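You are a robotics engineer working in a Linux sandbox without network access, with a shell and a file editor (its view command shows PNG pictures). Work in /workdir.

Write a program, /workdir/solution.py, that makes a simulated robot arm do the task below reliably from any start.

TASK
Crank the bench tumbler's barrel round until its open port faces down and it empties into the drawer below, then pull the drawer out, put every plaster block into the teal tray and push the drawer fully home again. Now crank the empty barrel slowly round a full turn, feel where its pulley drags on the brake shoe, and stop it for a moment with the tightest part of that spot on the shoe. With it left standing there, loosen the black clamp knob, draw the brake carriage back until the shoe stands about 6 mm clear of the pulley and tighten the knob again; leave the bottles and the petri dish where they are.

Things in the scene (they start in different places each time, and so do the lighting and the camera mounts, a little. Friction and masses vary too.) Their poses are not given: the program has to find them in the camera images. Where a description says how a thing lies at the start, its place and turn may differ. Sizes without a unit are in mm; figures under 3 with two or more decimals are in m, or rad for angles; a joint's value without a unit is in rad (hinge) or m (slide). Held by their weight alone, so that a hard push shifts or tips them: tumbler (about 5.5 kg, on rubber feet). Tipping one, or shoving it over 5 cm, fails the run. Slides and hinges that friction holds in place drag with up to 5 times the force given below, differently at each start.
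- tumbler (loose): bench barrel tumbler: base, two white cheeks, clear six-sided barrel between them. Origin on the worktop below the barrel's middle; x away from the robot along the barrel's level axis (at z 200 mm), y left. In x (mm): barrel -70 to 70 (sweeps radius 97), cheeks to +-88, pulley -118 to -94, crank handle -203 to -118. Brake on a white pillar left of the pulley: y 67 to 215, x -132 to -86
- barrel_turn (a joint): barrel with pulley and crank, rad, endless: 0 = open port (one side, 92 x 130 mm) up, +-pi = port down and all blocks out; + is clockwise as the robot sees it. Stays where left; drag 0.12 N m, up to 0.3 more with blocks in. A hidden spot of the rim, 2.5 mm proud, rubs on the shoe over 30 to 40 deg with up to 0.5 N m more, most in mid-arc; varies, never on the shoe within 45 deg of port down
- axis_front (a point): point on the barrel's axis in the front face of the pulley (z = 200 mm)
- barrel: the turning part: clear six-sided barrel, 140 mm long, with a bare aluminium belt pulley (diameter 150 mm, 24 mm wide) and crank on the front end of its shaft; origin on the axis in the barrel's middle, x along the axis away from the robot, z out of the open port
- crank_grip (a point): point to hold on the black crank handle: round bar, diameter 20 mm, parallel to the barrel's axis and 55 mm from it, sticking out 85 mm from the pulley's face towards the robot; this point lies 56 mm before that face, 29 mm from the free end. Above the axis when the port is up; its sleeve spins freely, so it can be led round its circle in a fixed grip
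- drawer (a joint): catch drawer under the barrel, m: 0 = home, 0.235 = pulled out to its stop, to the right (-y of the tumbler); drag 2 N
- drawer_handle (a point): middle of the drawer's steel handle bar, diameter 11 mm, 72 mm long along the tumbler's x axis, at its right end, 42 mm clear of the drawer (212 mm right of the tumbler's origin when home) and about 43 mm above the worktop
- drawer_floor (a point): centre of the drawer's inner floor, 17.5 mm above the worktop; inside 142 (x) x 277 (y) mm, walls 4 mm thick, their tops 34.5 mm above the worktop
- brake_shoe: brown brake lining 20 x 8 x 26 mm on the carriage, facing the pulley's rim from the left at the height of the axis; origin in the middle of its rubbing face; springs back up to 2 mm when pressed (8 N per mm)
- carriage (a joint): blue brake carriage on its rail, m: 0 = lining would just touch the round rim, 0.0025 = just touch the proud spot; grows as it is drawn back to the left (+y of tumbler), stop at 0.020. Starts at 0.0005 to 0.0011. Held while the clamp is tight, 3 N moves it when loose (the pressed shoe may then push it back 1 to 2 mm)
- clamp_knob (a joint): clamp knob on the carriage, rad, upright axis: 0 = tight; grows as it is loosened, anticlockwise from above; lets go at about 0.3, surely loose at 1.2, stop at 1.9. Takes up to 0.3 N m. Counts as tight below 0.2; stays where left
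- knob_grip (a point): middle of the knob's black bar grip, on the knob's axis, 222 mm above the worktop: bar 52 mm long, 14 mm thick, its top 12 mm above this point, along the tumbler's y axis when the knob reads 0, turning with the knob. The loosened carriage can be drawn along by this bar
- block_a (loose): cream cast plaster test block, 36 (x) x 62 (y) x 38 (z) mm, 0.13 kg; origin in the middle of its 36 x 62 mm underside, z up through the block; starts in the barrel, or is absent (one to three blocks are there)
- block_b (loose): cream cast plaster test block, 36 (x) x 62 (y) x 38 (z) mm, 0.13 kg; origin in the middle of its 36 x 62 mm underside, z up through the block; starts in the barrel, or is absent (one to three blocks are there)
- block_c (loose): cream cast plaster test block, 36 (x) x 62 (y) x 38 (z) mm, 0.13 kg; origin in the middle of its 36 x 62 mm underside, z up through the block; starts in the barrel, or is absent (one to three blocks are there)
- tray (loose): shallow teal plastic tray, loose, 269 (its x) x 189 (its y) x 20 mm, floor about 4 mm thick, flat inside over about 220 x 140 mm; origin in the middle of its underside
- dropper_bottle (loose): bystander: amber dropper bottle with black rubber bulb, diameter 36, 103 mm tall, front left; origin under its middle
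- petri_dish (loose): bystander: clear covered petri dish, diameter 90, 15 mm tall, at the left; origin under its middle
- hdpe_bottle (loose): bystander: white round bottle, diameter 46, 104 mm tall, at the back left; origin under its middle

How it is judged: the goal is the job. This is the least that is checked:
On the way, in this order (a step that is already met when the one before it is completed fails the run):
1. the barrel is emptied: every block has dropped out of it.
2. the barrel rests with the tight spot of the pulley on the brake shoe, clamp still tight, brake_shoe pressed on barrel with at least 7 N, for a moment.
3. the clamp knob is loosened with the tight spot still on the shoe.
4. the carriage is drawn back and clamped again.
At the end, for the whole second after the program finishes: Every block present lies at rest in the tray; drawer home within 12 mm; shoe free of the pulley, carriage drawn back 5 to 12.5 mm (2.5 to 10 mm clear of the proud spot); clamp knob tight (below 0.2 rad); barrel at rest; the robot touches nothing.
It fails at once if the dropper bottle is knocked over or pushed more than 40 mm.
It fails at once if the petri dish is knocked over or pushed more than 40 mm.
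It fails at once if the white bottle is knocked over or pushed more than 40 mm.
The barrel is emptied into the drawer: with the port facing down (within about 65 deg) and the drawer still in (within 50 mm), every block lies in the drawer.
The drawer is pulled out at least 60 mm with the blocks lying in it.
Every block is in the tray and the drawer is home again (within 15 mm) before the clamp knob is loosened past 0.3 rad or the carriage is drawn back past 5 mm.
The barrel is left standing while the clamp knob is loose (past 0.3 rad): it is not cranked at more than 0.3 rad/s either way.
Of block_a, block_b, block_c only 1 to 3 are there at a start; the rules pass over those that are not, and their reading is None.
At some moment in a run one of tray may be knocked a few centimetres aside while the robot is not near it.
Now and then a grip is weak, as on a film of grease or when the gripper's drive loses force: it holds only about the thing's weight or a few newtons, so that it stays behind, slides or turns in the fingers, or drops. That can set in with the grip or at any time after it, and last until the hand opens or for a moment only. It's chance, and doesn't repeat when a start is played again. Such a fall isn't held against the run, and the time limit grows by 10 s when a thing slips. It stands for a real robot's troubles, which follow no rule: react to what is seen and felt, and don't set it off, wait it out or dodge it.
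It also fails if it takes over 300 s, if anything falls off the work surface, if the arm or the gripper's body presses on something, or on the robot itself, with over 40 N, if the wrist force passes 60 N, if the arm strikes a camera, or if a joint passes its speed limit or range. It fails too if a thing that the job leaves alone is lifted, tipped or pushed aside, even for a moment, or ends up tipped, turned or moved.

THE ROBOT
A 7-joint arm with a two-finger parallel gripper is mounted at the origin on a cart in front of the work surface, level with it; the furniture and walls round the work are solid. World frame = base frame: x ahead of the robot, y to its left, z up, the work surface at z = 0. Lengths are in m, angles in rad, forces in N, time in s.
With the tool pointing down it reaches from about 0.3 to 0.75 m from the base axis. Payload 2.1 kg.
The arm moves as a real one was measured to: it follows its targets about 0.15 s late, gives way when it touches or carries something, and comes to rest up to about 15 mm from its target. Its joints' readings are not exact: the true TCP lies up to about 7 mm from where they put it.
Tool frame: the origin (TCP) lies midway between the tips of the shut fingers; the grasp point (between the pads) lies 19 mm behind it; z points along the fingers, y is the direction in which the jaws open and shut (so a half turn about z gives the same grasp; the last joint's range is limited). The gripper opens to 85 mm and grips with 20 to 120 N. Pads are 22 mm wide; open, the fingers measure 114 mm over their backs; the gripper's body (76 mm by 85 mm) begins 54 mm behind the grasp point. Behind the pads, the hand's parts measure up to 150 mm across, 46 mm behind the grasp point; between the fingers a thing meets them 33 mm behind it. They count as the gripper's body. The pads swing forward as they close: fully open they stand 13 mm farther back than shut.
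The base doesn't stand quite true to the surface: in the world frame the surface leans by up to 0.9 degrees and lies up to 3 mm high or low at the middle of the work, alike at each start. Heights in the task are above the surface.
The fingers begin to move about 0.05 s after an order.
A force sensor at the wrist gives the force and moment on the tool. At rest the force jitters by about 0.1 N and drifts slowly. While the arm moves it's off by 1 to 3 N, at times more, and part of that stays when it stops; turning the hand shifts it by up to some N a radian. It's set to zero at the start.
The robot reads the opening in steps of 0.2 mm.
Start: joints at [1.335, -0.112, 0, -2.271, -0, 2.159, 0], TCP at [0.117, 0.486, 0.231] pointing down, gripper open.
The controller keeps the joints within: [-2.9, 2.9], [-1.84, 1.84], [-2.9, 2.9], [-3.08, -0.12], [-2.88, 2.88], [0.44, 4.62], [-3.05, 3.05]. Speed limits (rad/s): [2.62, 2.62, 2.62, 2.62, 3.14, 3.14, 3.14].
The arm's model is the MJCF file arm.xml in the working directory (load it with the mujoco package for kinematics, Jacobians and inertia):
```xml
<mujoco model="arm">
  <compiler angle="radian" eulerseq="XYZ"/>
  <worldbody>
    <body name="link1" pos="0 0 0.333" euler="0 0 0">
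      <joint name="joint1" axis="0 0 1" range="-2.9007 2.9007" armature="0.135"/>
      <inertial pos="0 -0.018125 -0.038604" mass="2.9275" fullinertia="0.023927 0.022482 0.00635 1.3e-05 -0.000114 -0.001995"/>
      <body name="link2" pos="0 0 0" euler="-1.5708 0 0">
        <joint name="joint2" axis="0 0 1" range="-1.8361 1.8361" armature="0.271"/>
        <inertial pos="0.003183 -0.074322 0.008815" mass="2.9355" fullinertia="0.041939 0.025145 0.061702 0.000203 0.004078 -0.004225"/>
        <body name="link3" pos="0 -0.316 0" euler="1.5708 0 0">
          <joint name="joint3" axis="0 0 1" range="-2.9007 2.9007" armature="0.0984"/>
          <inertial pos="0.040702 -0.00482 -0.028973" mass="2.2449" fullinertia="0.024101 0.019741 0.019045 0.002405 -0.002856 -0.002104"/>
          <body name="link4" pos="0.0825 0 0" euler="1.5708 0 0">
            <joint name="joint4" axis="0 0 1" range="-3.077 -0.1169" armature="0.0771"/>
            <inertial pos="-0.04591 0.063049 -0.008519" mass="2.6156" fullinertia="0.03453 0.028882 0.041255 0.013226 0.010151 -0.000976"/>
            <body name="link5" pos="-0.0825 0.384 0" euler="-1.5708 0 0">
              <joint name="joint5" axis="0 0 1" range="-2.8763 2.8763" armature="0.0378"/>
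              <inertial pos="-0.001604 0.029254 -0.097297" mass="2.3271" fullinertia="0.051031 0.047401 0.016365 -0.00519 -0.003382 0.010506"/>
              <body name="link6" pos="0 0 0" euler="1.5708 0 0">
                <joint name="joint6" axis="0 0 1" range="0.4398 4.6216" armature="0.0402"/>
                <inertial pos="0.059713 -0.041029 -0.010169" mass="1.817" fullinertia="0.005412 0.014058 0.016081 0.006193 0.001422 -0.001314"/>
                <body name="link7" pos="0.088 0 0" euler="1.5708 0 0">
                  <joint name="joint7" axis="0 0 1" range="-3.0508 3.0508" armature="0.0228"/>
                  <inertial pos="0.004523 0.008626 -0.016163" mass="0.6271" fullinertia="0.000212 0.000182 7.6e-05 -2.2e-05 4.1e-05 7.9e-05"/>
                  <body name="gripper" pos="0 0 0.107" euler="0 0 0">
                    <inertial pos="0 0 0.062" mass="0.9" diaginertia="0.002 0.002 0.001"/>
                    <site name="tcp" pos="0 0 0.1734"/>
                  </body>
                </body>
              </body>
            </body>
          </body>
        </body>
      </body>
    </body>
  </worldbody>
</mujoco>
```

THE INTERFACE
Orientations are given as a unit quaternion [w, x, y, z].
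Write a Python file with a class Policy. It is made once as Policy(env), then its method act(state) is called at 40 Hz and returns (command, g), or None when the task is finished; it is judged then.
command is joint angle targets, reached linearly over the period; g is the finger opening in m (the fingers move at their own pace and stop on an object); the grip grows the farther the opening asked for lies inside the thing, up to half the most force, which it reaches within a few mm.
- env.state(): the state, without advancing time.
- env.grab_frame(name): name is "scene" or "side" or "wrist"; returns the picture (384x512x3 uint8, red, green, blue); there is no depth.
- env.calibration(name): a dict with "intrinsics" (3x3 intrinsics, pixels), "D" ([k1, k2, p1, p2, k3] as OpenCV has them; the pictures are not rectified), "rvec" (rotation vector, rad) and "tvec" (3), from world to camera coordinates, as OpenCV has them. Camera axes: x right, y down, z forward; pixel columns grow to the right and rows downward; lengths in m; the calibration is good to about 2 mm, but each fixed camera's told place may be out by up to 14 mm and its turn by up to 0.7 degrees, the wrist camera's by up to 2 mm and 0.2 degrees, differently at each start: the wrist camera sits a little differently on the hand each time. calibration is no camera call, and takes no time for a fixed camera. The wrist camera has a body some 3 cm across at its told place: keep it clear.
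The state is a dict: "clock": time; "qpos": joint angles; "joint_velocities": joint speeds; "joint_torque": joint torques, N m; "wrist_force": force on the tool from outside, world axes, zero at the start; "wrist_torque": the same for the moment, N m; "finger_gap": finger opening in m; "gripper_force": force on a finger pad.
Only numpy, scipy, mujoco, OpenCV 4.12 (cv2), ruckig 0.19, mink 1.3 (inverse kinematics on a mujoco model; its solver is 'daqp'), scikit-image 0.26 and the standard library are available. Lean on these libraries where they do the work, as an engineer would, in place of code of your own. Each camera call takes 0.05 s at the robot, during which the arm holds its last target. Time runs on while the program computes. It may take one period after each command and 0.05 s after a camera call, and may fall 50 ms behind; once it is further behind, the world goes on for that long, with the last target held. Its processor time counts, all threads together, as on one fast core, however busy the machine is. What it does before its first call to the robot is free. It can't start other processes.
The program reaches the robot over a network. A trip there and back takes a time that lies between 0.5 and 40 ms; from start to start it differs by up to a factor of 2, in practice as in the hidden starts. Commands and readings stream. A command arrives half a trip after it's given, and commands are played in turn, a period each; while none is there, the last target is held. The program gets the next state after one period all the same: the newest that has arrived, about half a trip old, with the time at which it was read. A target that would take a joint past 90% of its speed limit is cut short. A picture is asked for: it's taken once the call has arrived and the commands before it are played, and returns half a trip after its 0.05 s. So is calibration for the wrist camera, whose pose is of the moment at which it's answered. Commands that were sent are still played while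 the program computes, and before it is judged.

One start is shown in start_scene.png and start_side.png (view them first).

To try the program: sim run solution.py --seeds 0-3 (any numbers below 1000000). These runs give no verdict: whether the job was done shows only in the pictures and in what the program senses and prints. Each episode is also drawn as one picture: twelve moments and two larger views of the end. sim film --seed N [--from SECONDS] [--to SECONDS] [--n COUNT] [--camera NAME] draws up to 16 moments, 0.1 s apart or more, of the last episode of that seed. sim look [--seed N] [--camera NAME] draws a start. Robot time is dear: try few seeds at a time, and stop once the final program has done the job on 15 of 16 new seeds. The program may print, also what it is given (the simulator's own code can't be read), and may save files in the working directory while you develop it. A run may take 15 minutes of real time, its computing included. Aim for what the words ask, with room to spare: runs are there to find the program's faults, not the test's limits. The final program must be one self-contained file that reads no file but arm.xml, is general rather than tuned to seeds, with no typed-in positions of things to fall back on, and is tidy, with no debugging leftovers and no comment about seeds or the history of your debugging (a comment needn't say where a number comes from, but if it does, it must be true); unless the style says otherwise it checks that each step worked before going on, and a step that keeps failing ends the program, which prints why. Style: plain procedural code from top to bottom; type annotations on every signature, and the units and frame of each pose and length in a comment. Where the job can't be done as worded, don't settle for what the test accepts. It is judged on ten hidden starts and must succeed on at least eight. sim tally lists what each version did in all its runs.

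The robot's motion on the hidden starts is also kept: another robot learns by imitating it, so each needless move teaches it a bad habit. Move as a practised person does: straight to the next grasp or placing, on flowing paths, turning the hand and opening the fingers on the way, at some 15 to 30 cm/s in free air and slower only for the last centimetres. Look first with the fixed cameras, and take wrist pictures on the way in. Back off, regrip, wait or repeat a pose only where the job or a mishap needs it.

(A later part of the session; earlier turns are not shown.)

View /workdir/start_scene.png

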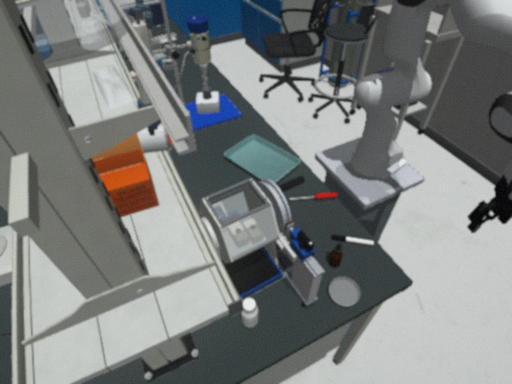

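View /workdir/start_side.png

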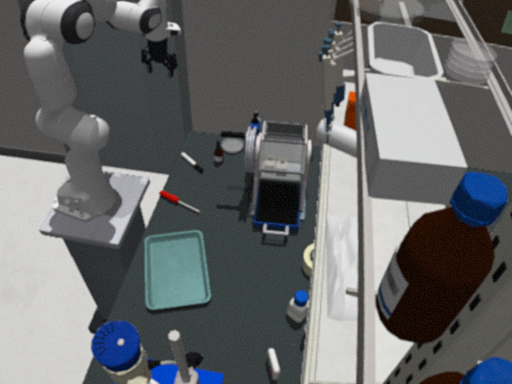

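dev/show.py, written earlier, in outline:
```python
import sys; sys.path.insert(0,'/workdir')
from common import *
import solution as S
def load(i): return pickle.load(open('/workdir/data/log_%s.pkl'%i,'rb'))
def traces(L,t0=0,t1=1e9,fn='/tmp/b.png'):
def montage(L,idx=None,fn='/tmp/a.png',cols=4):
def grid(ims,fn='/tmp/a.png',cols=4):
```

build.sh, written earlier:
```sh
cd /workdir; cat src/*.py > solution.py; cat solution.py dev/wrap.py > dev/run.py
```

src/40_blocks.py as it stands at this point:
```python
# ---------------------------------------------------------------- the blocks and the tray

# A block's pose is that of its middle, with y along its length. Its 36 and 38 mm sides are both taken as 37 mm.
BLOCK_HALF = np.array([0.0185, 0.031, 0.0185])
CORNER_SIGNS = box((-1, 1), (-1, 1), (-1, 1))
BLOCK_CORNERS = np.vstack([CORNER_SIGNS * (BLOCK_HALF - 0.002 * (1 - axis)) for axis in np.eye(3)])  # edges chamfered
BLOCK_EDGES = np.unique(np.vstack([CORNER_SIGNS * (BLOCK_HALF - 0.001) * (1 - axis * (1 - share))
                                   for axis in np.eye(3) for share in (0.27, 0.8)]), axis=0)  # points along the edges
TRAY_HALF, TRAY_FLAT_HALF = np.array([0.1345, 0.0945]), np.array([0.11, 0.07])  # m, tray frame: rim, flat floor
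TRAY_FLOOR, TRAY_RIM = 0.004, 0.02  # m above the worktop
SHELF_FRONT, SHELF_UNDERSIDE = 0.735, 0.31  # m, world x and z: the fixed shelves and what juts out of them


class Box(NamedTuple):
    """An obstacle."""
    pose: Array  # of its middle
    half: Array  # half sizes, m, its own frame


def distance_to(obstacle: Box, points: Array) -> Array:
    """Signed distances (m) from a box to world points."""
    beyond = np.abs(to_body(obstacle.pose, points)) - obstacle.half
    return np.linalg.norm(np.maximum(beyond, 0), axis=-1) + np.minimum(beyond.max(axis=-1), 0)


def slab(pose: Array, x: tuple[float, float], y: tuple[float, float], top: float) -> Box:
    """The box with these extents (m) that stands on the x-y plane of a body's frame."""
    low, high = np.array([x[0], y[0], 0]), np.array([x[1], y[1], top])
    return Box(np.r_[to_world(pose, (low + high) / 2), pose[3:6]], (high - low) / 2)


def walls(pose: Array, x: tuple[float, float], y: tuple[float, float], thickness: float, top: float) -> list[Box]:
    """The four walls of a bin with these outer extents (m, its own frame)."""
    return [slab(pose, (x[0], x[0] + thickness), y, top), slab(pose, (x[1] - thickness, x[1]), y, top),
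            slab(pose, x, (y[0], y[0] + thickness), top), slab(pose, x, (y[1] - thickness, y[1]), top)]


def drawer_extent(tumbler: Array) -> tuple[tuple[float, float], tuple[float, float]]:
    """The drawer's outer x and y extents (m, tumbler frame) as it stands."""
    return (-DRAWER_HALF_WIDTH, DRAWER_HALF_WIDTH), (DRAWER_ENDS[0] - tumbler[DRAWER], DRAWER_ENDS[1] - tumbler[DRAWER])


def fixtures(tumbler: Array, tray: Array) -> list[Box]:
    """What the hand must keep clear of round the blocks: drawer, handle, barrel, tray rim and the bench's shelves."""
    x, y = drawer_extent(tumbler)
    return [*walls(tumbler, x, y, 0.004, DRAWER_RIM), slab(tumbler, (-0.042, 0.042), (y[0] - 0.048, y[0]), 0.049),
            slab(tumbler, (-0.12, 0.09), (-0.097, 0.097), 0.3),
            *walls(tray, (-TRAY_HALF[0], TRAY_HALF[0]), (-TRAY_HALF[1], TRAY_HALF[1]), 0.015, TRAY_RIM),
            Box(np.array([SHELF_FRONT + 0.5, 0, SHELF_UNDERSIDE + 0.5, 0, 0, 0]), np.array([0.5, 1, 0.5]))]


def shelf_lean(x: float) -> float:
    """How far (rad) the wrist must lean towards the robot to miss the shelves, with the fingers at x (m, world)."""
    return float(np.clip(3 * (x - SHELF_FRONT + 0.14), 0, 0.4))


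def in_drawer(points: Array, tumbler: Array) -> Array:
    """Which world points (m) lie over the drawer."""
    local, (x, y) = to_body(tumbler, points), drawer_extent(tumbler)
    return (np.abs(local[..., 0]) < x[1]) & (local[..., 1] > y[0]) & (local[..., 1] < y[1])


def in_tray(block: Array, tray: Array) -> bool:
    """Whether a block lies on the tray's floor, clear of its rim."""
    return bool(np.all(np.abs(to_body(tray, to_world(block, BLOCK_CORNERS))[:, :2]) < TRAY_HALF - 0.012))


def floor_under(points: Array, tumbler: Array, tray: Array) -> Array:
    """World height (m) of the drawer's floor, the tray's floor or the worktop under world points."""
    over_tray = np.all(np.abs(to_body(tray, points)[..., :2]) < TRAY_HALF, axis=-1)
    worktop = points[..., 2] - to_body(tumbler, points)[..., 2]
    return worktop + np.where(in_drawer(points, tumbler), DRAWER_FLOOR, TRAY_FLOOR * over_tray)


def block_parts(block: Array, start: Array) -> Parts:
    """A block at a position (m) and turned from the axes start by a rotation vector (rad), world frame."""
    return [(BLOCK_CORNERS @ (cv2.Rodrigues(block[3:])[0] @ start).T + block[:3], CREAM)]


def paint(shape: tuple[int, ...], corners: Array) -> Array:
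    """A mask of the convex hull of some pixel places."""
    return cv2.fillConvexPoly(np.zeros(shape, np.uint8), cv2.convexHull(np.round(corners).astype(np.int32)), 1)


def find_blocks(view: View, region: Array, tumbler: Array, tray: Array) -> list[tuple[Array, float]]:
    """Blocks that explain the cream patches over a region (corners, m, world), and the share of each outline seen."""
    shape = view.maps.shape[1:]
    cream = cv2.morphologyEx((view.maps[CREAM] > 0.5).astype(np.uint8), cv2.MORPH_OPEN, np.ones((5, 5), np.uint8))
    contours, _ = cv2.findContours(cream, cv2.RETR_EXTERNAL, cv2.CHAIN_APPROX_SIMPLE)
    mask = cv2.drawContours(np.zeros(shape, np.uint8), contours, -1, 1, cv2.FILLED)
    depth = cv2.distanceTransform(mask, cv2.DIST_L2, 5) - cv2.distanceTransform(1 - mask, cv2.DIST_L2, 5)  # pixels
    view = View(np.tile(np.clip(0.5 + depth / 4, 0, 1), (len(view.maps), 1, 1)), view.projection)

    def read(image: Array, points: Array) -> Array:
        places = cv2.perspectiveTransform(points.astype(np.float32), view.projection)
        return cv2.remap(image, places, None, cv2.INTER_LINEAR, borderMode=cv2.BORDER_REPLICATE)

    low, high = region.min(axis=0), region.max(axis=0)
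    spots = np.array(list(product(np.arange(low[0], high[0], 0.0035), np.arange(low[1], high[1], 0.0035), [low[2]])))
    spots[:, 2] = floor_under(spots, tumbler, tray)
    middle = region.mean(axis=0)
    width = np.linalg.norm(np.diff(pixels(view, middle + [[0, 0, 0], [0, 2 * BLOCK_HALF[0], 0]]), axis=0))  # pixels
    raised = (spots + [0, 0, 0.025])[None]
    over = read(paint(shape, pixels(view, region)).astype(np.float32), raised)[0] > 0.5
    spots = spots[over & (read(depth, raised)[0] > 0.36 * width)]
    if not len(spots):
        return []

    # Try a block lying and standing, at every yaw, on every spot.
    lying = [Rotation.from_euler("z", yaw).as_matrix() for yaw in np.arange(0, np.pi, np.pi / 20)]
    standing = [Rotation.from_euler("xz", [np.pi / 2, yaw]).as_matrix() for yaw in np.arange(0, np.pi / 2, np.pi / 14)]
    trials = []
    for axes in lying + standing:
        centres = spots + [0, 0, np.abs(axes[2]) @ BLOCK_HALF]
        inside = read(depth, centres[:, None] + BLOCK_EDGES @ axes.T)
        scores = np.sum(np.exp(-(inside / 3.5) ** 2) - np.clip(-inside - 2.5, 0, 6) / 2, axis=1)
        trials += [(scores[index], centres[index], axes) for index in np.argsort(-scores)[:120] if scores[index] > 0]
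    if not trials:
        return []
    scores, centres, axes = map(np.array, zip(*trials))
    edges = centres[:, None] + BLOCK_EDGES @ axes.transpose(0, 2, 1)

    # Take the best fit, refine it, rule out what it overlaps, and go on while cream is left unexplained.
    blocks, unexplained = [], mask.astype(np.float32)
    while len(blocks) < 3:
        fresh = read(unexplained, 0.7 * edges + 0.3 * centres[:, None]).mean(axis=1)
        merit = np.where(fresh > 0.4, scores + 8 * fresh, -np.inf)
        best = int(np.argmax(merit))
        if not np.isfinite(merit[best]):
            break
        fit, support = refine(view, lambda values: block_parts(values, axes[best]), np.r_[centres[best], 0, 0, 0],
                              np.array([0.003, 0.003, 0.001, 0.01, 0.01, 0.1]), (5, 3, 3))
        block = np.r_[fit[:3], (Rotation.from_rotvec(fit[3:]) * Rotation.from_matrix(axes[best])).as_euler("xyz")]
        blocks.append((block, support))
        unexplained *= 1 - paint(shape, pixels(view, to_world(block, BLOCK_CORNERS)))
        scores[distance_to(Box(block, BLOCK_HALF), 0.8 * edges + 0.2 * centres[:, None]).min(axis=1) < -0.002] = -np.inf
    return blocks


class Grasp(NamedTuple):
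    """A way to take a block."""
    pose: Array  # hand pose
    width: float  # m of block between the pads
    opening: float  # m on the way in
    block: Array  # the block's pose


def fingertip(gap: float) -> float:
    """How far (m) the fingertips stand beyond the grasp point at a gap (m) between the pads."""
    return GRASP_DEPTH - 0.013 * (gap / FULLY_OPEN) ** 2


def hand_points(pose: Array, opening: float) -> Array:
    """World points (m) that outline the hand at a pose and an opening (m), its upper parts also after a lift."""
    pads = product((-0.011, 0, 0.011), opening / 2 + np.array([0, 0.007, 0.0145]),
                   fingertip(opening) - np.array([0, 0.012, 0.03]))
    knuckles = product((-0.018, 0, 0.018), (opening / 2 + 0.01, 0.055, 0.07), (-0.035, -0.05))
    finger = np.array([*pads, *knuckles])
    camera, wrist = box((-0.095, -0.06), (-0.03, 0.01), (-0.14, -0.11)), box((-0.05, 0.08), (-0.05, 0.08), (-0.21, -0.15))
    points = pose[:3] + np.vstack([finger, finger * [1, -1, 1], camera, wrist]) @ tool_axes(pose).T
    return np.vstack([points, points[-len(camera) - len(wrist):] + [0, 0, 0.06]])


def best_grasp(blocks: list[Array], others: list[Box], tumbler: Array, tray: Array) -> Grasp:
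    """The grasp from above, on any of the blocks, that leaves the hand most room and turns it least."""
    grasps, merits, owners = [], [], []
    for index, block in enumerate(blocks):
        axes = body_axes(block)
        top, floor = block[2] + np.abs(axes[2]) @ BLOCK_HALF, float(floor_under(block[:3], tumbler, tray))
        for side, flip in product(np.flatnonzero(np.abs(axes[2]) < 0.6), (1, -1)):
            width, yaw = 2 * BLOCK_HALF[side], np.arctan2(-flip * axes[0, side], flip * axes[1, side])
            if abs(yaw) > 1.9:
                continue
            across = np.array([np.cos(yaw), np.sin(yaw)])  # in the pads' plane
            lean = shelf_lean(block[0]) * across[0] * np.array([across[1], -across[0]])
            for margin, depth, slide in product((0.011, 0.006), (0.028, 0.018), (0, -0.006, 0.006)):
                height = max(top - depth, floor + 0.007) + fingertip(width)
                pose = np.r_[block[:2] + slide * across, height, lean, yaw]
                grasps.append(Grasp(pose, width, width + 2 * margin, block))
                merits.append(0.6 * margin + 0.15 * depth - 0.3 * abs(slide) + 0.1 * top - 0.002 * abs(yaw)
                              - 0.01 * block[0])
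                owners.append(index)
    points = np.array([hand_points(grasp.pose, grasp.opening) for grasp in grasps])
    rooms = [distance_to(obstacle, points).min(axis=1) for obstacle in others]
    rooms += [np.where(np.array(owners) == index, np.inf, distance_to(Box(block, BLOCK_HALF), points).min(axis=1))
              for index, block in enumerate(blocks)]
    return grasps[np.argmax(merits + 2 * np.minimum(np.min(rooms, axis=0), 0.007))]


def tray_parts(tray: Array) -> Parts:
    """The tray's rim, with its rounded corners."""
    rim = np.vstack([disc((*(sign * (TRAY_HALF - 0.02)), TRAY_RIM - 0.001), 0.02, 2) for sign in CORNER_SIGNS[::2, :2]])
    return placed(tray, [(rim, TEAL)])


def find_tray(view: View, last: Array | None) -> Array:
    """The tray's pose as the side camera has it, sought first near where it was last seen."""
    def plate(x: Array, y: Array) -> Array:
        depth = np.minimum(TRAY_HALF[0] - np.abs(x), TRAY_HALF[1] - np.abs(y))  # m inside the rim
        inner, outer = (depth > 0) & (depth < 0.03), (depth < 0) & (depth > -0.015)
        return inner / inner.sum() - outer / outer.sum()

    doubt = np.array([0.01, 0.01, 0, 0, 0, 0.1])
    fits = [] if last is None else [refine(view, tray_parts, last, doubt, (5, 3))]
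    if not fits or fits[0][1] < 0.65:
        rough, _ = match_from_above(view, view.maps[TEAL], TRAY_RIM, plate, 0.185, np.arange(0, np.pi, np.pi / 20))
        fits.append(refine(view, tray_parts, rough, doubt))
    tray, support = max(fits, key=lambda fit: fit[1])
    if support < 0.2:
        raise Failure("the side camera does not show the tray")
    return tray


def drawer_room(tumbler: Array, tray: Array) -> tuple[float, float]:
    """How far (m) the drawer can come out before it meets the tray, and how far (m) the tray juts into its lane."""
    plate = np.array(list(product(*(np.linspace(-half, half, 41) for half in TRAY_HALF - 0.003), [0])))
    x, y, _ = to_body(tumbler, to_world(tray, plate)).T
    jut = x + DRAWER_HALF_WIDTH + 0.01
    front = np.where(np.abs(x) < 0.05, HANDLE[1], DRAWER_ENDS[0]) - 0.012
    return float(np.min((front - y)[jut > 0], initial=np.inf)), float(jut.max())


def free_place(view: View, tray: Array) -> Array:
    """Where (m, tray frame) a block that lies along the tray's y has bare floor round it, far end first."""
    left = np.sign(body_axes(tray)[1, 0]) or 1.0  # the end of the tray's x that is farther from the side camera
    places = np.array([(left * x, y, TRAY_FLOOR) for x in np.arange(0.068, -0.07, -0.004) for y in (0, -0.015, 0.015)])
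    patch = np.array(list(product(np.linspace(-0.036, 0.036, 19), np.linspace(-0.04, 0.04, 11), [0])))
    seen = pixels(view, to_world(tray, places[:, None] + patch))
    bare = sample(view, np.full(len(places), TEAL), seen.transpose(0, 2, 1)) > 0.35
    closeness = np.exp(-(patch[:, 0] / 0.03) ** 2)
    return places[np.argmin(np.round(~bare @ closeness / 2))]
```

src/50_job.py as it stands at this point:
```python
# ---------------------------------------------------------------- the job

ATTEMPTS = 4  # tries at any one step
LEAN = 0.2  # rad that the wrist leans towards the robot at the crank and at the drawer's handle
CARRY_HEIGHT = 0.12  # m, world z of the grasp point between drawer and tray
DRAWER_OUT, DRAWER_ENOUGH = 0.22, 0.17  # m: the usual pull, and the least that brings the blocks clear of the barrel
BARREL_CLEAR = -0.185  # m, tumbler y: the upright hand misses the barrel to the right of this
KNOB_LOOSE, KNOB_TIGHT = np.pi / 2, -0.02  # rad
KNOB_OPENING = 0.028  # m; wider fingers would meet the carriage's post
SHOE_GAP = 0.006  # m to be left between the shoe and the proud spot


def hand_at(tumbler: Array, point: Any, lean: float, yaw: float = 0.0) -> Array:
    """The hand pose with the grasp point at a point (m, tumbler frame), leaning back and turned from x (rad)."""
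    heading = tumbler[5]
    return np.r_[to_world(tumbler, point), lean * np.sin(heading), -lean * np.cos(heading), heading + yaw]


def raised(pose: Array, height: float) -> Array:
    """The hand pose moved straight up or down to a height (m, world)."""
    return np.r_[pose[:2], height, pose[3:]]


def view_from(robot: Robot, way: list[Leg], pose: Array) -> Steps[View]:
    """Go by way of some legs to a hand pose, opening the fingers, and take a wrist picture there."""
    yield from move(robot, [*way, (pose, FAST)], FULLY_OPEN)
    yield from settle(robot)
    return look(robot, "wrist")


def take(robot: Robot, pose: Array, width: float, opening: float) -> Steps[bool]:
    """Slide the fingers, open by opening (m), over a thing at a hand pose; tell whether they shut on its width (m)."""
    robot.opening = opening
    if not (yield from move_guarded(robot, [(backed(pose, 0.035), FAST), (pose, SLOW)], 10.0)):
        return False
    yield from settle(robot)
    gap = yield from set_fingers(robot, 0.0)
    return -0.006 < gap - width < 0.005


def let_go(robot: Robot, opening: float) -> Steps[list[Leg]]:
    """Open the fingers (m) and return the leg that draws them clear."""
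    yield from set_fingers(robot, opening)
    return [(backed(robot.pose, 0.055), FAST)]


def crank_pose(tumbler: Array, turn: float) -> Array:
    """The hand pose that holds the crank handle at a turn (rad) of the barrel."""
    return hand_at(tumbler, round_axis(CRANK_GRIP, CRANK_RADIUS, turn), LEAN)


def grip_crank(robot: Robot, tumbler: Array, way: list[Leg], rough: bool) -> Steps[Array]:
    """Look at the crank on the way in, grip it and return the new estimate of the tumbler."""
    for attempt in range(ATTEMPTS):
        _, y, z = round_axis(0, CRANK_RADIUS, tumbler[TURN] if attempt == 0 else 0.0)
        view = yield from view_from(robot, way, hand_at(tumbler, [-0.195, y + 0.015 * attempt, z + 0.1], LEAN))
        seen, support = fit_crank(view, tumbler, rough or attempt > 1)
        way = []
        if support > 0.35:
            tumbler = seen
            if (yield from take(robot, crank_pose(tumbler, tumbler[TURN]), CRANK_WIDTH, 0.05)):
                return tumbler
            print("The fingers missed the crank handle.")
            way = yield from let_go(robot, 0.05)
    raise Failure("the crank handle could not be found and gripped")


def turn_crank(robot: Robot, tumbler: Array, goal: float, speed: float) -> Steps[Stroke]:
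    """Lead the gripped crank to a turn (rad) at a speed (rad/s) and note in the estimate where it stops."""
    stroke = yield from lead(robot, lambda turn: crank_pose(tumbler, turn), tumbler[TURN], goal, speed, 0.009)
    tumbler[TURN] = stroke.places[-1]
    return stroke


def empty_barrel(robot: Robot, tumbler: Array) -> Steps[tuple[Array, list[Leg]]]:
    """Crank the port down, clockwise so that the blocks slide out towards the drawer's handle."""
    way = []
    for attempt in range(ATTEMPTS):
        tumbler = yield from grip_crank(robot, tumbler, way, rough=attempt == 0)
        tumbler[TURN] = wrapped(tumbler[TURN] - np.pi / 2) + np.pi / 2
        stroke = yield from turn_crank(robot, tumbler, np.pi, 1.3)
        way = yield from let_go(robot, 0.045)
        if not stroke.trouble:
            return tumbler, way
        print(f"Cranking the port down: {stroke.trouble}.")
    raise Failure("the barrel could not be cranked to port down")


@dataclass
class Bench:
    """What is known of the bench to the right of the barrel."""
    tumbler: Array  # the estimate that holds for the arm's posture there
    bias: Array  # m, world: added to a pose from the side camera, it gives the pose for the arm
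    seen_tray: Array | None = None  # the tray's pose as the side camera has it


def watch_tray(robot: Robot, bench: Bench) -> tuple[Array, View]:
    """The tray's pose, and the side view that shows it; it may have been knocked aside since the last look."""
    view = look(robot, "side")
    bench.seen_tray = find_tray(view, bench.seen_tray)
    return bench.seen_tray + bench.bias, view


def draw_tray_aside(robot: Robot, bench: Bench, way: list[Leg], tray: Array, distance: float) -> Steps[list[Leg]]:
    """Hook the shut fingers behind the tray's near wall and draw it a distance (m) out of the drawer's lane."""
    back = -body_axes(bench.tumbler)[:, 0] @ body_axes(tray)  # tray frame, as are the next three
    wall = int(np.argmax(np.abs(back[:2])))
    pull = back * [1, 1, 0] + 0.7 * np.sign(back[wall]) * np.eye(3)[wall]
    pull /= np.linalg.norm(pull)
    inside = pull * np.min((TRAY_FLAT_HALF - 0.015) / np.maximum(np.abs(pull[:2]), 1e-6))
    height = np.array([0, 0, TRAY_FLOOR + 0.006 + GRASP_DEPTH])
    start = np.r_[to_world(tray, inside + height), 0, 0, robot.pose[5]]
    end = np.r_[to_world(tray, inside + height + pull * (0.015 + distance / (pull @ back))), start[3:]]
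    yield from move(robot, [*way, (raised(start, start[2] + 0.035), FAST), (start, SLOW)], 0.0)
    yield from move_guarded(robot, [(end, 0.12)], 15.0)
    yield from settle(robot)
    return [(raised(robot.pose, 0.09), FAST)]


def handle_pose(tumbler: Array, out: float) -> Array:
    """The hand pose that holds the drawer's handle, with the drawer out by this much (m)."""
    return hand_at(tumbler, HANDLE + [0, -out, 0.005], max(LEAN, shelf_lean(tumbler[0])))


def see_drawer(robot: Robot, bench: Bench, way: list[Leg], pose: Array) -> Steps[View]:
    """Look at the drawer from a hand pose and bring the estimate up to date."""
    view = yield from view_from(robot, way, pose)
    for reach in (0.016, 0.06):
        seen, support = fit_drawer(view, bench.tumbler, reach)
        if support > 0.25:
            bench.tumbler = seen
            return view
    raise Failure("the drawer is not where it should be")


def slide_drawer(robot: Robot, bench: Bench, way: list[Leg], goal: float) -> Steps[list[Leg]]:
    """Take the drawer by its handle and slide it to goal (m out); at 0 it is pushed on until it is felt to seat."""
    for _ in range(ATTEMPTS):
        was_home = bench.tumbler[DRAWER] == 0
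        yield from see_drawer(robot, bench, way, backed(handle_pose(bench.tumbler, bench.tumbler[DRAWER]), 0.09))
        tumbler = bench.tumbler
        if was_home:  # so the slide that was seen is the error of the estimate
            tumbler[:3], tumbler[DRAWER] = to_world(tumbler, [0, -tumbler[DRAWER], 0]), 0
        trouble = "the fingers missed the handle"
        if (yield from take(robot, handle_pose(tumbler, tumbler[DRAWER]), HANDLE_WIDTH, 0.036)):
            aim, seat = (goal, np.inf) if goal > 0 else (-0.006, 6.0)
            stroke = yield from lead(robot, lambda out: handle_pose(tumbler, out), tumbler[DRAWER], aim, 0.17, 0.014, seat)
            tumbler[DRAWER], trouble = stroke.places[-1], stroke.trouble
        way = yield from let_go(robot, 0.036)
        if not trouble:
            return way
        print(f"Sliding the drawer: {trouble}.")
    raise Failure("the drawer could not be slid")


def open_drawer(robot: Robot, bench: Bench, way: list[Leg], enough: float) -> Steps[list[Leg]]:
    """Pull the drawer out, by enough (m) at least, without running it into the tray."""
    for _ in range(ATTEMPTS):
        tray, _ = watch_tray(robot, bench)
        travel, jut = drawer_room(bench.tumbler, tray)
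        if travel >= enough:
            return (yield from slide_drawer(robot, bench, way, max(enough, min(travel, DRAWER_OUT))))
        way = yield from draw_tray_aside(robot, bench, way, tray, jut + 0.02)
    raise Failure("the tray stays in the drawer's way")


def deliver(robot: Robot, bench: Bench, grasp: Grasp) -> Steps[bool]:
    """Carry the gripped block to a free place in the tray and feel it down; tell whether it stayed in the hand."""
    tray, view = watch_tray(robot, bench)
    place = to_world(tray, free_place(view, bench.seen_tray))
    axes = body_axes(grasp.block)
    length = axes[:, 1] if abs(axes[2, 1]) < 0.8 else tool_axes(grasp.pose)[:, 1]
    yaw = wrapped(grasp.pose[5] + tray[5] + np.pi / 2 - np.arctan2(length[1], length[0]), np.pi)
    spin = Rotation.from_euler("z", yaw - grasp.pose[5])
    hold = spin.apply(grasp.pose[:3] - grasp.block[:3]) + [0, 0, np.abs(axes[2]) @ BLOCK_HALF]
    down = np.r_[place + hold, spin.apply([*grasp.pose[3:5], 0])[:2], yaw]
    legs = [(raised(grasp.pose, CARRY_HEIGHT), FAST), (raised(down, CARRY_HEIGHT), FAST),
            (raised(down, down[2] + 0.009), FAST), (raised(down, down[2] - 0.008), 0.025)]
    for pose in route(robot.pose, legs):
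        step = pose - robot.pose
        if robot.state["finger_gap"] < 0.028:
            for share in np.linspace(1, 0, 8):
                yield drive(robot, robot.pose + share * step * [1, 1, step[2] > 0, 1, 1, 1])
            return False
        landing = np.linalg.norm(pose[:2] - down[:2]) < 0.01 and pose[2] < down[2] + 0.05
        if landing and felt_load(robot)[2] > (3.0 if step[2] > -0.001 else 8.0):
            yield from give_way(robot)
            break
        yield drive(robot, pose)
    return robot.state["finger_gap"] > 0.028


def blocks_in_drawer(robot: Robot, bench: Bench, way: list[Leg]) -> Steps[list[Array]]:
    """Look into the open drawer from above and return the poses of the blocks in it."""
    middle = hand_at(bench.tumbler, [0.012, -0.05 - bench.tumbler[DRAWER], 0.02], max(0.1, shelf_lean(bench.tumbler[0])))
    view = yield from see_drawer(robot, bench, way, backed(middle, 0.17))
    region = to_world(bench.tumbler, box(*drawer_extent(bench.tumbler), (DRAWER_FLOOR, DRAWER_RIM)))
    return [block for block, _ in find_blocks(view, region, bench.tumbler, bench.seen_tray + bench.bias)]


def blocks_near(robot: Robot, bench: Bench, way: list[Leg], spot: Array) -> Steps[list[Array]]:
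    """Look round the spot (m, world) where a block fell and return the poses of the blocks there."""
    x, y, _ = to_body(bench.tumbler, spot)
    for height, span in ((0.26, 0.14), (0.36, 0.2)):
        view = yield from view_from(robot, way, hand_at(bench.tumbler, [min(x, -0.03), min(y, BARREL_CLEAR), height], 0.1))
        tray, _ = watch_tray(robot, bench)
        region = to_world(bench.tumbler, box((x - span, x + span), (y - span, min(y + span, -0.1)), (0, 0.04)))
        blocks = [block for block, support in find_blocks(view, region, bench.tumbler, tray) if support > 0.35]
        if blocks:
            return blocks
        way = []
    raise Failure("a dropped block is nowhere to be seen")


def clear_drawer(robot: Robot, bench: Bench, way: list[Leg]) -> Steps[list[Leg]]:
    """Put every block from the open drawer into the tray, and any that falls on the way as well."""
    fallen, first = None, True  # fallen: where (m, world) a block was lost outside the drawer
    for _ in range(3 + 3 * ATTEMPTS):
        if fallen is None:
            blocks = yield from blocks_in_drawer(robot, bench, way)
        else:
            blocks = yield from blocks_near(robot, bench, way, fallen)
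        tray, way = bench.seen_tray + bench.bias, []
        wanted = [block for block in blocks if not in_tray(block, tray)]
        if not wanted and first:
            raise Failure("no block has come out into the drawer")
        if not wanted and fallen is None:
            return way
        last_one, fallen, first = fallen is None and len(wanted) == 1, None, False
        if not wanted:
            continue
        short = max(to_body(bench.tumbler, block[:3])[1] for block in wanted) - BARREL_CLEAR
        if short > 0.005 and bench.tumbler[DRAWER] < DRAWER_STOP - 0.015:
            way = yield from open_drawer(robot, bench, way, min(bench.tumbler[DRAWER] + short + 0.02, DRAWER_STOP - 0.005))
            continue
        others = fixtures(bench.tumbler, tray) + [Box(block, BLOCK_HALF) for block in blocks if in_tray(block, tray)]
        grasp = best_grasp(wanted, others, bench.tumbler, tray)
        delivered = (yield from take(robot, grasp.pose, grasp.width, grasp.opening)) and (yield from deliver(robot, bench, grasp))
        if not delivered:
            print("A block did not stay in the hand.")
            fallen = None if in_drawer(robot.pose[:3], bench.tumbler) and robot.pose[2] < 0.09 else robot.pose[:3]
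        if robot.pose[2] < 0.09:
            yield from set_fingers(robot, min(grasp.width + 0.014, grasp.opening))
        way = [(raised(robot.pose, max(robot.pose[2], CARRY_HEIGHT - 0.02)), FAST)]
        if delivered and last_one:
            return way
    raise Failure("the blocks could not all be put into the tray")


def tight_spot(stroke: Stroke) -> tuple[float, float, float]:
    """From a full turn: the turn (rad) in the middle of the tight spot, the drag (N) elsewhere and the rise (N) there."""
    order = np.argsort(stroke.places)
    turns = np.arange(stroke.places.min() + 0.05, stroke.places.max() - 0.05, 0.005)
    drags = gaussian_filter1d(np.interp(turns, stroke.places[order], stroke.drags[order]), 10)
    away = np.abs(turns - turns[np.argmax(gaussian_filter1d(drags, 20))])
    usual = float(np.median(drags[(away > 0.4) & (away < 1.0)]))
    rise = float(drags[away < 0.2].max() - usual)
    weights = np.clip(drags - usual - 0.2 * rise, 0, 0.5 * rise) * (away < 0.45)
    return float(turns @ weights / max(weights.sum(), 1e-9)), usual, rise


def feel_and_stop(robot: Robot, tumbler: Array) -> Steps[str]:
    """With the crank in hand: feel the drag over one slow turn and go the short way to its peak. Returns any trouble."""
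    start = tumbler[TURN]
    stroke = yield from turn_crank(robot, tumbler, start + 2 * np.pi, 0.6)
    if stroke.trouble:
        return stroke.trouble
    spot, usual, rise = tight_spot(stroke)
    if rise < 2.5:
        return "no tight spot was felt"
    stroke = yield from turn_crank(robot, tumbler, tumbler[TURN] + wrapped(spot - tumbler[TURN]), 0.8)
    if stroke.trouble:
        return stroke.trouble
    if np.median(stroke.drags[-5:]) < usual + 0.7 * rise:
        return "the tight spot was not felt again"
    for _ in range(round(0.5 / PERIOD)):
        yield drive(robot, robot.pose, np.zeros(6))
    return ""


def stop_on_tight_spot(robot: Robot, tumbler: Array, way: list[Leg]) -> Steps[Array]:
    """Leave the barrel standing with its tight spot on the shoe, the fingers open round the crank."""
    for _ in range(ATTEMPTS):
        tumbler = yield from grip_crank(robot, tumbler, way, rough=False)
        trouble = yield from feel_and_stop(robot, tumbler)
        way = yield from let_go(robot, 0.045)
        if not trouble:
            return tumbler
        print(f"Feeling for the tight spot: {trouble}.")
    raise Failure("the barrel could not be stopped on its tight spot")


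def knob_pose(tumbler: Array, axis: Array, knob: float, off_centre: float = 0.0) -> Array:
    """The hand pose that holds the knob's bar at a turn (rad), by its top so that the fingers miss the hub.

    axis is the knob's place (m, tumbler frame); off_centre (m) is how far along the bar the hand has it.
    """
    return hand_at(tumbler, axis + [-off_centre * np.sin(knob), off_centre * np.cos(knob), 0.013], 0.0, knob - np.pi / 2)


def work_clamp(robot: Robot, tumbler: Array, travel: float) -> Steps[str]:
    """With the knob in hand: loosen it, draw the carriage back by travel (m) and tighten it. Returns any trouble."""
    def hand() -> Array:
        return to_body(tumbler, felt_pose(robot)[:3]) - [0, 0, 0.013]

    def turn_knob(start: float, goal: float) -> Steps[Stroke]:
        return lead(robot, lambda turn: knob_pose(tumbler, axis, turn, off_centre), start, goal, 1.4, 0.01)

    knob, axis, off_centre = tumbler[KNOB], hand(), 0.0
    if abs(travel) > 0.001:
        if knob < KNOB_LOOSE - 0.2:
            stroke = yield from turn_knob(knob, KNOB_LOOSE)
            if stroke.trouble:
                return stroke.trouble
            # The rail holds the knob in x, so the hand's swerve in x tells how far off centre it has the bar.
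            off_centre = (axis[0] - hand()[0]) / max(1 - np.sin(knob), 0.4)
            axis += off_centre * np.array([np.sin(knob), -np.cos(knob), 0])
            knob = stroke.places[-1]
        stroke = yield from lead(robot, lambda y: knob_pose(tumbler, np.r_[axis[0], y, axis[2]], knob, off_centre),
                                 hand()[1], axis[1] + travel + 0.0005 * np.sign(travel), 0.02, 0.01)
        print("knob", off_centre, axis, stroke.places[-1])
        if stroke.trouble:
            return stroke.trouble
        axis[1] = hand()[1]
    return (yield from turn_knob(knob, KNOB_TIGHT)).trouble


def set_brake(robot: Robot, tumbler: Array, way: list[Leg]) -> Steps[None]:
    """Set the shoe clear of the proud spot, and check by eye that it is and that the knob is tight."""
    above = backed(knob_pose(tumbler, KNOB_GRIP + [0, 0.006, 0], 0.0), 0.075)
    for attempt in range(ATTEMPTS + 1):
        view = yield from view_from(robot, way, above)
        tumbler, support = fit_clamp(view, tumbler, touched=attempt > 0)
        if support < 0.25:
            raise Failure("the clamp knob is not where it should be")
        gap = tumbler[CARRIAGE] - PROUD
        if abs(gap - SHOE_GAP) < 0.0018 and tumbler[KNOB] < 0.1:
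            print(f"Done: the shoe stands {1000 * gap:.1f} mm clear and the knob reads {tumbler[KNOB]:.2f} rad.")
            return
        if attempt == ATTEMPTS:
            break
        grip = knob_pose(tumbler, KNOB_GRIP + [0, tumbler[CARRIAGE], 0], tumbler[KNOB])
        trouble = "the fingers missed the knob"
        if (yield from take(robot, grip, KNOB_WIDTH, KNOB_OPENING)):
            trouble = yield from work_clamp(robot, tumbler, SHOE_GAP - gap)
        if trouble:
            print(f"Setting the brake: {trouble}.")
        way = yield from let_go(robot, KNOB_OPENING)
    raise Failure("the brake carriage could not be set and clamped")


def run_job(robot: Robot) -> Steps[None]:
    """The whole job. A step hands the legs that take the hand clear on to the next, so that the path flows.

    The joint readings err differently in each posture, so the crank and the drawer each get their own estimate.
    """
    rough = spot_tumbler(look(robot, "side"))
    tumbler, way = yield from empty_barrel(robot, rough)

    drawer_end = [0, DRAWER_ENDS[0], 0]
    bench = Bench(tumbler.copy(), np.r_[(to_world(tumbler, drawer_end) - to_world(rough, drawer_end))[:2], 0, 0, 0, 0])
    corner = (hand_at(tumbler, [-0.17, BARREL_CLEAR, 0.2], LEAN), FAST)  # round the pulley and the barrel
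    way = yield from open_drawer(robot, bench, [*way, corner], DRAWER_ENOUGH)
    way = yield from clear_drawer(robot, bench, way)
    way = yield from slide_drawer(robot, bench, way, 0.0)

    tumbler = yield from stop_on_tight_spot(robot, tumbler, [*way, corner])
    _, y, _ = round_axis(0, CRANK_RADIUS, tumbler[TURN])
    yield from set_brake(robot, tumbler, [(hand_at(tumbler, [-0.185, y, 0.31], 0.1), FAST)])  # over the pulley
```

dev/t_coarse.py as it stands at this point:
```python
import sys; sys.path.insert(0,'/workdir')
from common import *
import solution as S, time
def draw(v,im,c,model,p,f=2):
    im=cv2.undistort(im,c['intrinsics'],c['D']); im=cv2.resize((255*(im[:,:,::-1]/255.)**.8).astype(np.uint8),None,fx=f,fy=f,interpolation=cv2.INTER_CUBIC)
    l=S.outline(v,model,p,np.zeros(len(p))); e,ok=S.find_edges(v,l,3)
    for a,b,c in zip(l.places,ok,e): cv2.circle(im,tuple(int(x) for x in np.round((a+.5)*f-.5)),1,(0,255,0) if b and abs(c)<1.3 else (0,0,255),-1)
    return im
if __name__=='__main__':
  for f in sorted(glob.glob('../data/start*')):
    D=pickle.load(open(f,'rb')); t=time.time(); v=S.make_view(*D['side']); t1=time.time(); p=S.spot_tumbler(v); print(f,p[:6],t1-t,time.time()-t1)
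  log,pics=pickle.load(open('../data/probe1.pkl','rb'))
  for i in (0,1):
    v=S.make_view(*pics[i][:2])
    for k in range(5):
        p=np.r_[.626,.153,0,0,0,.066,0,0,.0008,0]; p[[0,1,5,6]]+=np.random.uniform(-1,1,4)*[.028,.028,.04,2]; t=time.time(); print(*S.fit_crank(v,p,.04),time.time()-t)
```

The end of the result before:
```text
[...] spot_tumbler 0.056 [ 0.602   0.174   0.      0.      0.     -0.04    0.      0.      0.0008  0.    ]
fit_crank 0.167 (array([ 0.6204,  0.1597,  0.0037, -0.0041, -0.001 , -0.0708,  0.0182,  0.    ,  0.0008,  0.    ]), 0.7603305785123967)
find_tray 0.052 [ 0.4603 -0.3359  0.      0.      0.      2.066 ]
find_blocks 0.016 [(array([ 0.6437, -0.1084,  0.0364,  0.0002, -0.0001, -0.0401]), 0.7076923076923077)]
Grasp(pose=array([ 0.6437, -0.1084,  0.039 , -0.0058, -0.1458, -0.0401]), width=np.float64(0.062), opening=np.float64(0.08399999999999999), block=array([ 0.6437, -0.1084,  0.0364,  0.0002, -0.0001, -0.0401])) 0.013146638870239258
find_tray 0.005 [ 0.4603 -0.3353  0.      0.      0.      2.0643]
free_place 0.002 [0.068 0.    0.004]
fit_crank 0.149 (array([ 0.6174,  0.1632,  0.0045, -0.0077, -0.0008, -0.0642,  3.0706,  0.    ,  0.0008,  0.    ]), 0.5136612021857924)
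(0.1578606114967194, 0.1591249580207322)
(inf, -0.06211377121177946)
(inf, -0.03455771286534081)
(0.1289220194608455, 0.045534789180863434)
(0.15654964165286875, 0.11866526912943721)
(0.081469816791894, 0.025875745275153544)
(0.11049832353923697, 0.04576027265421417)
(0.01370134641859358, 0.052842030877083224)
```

```bash
cd /workdir; python - <<'E'
p='src/40_blocks.py'; s=open(p).read()
a=s.index('def drawer_room'); b=s.index('def free_place')
s=s[:a]+'''def drawer_room(tumbler: Array, tray: Array) -> float:
    """How far (m) the drawer can come out before it, or the fingers on its handle, meet the tray."""
    plate = np.array(list(product(*(np.linspace(-half, half, 25) for half in TRAY_HALF - 0.003), [0])))
    x, y, _ = to_body(tumbler, to_world(tray, plate)).T
    front = np.where(np.abs(x) < 0.04, HANDLE[1], DRAWER_ENDS[0]) - 0.01
    return float(np.min((front - y)[np.abs(x) < DRAWER_HALF_WIDTH + 0.008], initial=np.inf))


def tray_shift(tumbler: Array, tray: Array, room: float) -> Array:
    """The shortest shift (m, tray frame), about square to one of its walls, that gives the drawer room (m)."""
    angles = np.add.outer(np.arange(4) * np.pi / 2, (0, -0.35, 0.35)).ravel()
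    ways = np.c_[np.cos(angles), np.sin(angles), 0 * angles]
    onward = (ways @ body_axes(tray).T @ body_axes(tumbler))[:, :2]
    for distance, way in product(np.arange(0.01, 0.25, 0.01), ways[np.all(onward < [0.1, 0.4], axis=1)]):
        if drawer_room(tumbler, np.r_[to_world(tray, distance * way), tray[3:]]) >= room:
            return (distance + 0.015) * way
    raise Failure("there is no place for the tray beside the drawer")


'''+s[b:]
s=s.replace("slab(tumbler, (-0.12, 0.09), (-0.097, 0.097), 0.3),","slab(tumbler, (-0.12, 0.09), (-0.08, 0.08), 0.3),")
s=s.replace("depth = cv2.distanceTransform(mask, cv2.DIST_L2, 5) - cv2.distanceTransform(1 - mask, cv2.DIST_L2, 5)  # pixels",
"inward, outward = (cv2.distanceTransform(side, cv2.DIST_L2, 5) for side in (mask, 1 - mask))\n    depth = inward - outward - 1  # pixels inside the patches, which glare widens a little")
open(p,'w').write(s)
p='src/50_job.py'; s=open(p).read()
a=s.index('def draw_tray_aside'); b=s.index('def handle_pose')
s=s[:a]+'''def draw_tray_aside(robot: Robot, way: list[Leg], tray: Array, shift: Array) -> Steps[list[Leg]]:
    """Hook the shut fingers behind the tray's leading wall and draw it along by a shift (m, tray frame)."""
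    pull = shift / np.linalg.norm(shift)
    inside = pull * np.min((TRAY_FLAT_HALF - 0.015) / np.maximum(np.abs(pull[:2]), 1e-6))
    inside[2] = TRAY_FLOOR + 0.006 + GRASP_DEPTH
    start, end = (np.r_[to_world(tray, place), 0, 0, robot.pose[5]] for place in (inside, inside + 0.015 * pull + shift))
    yield from move(robot, [*way, (raised(start, start[2] + 0.035), FAST), (start, SLOW)], 0.0)
    yield from move_guarded(robot, [(end, 0.12)], 15.0)
    yield from settle(robot)
    return [(np.r_[end[:2] - 0.2 * (end - start)[:2], CARRY_HEIGHT - 0.03, end[3:]], FAST)]


'''+s[b:]
s=s.replace("travel, jut = drawer_room","travel = drawer_room").replace("draw_tray_aside(robot, bench, way, tray, jut + 0.02)","draw_tray_aside(robot, way, tray, tray_shift(bench.tumbler, tray, enough + 0.02))")
s=s.replace("max(enough, min(travel, DRAWER_OUT))","min(travel, max(enough, DRAWER_OUT))")
s=s.replace("DRAWER_OUT, DRAWER_ENOUGH = 0.22, 0.17","DRAWER_OUT, DRAWER_ENOUGH = 0.2, 0.145")
s=s.replace("BARREL_CLEAR = -0.185  # m, tumbler y: the upright hand misses the barrel to the right of this","BESIDE_BARREL, BELOW_BARREL = -0.195, -0.16  # m, tumbler y: how far left the hand may go at these heights")
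s=s.replace("min(y, BARREL_CLEAR)","min(y, BESIDE_BARREL)").replace("for block in wanted) - BARREL_CLEAR","for block in wanted) - BELOW_BARREL").replace("short > 0.005","short > 0").replace("[-0.17, BARREL_CLEAR, 0.2]","[-0.17, BESIDE_BARREL, 0.2]")
s=s.replace("[0.012, -0.05 - bench.tumbler[DRAWER], 0.02]","[0.012, min(-0.05 - bench.tumbler[DRAWER], BESIDE_BARREL), 0.02]")
open(p,'w').write(s)
E
sh dev/build.sh; cd dev; python - <<'E'
from show import *
import time
for i in ('18807','45353'):
  L=load(i)
  for n,k,a,r,dt,t in L['calls']:
    if n in('find_blocks',):
      v=S.make_view(*L['pics'][k][1:3]); print([(b[[0,1,5]],round(s,2)) for b,s in S.find_blocks(v,*a[1:])])
for f in sorted(glob.glob('../data/start*')):
    D=pickle.load(open(f,'rb')); v=S.make_view(*D['side']); a=S.spot_tumbler(v),S.find_tray(v,None); r=S.drawer_room(*a); t=time.time()
    print(r, S.body_axes(a[1])@S.tray_shift(*a,.165) if r<.145 else '',time.time()-t)
E
cd ..; sim run dev/run.py --seeds 0,5,2
```

```text
[(array([ 0.5564, -0.2592, -0.0353]), 0.51), (array([ 0.5962, -0.2587,  0.0146]), 0.27), (array([ 0.6346, -0.2626, -0.0138]), 0.47)]
[(array([ 0.5552, -0.2581, -0.0318]), 0.65), (array([ 0.6347, -0.2631, -0.0331]), 0.55)]
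[(array([ 0.6346, -0.2631, -0.0197]), 0.58)]
[(array([ 0.6444, -0.1083, -0.0553]), 0.63)]
0.16068375739748628  1.9073486328125e-06
inf  2.1457672119140625e-06
inf  1.6689300537109375e-06
0.14125455898612307 [-0.0237 -0.0079  0.    ] 0.0010976791381835938
0.1624536448599693  1.430511474609375e-06
0.0834412324483633 [-0.045   0.0015  0.    ] 0.005568981170654297
0.11430169034627521 [-0.0069 -0.0343  0.    ] 0.005140542984008789
0.018481318742059855 [-0.0733  0.0159  0.    ] 0.010463953018188477
seed 0: ran (62.51 s, 0.56 s of it while the program computed)
  peaks (forces smoothed over 0.04 s; joint_speed as a share of its limit): {'wrist_N': 14.17, 'joint_speed': 0.53}
  printed:
    log 54653
    [57.5] knob -0.0038951394869298 [-0.1069  0.1534  0.2213] 0.1612158734418173
    [60.9] Done: the shoe stands 5.3 mm clear and the knob reads -0.02 rad.
seed 5: ran (80.13 s, 0.66 s of it while the program computed)
  peaks (forces smoothed over 0.04 s; joint_speed as a share of its limit): {'wrist_N': 18.38, 'joint_speed': 0.58}
  printed:
    log 18807
    [21.9] A block did not stay in the hand.
    [75.0] knob -0.00253911854734679 [-0.1065  0.152   0.2212] 0.15983100681848375
    [78.4] Done: the shoe stands 5.8 mm clear and the knob reads -0.01 rad.
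seed 2: ran (57.21 s, 0.48 s of it while the program computed)
  peaks (forces smoothed over 0.04 s; joint_speed as a share of its limit): {'wrist_N': 16.26, 'joint_speed': 0.54}
  printed:
    log 71101
    [52.2] knob -0.0041093639884208465 [-0.1067  0.1537  0.2213] 0.16158442074916382
    [55.6] Done: the shoe stands 6.0 mm clear and the knob reads -0.02 rad.
seed 0 drawn, picture: /workdir/pics/film_16_0.png
seed 2 drawn, picture: /workdir/pics/film_16_2.png
seed 5 drawn, picture: /workdir/pics/film_16_5.png
3 run
```

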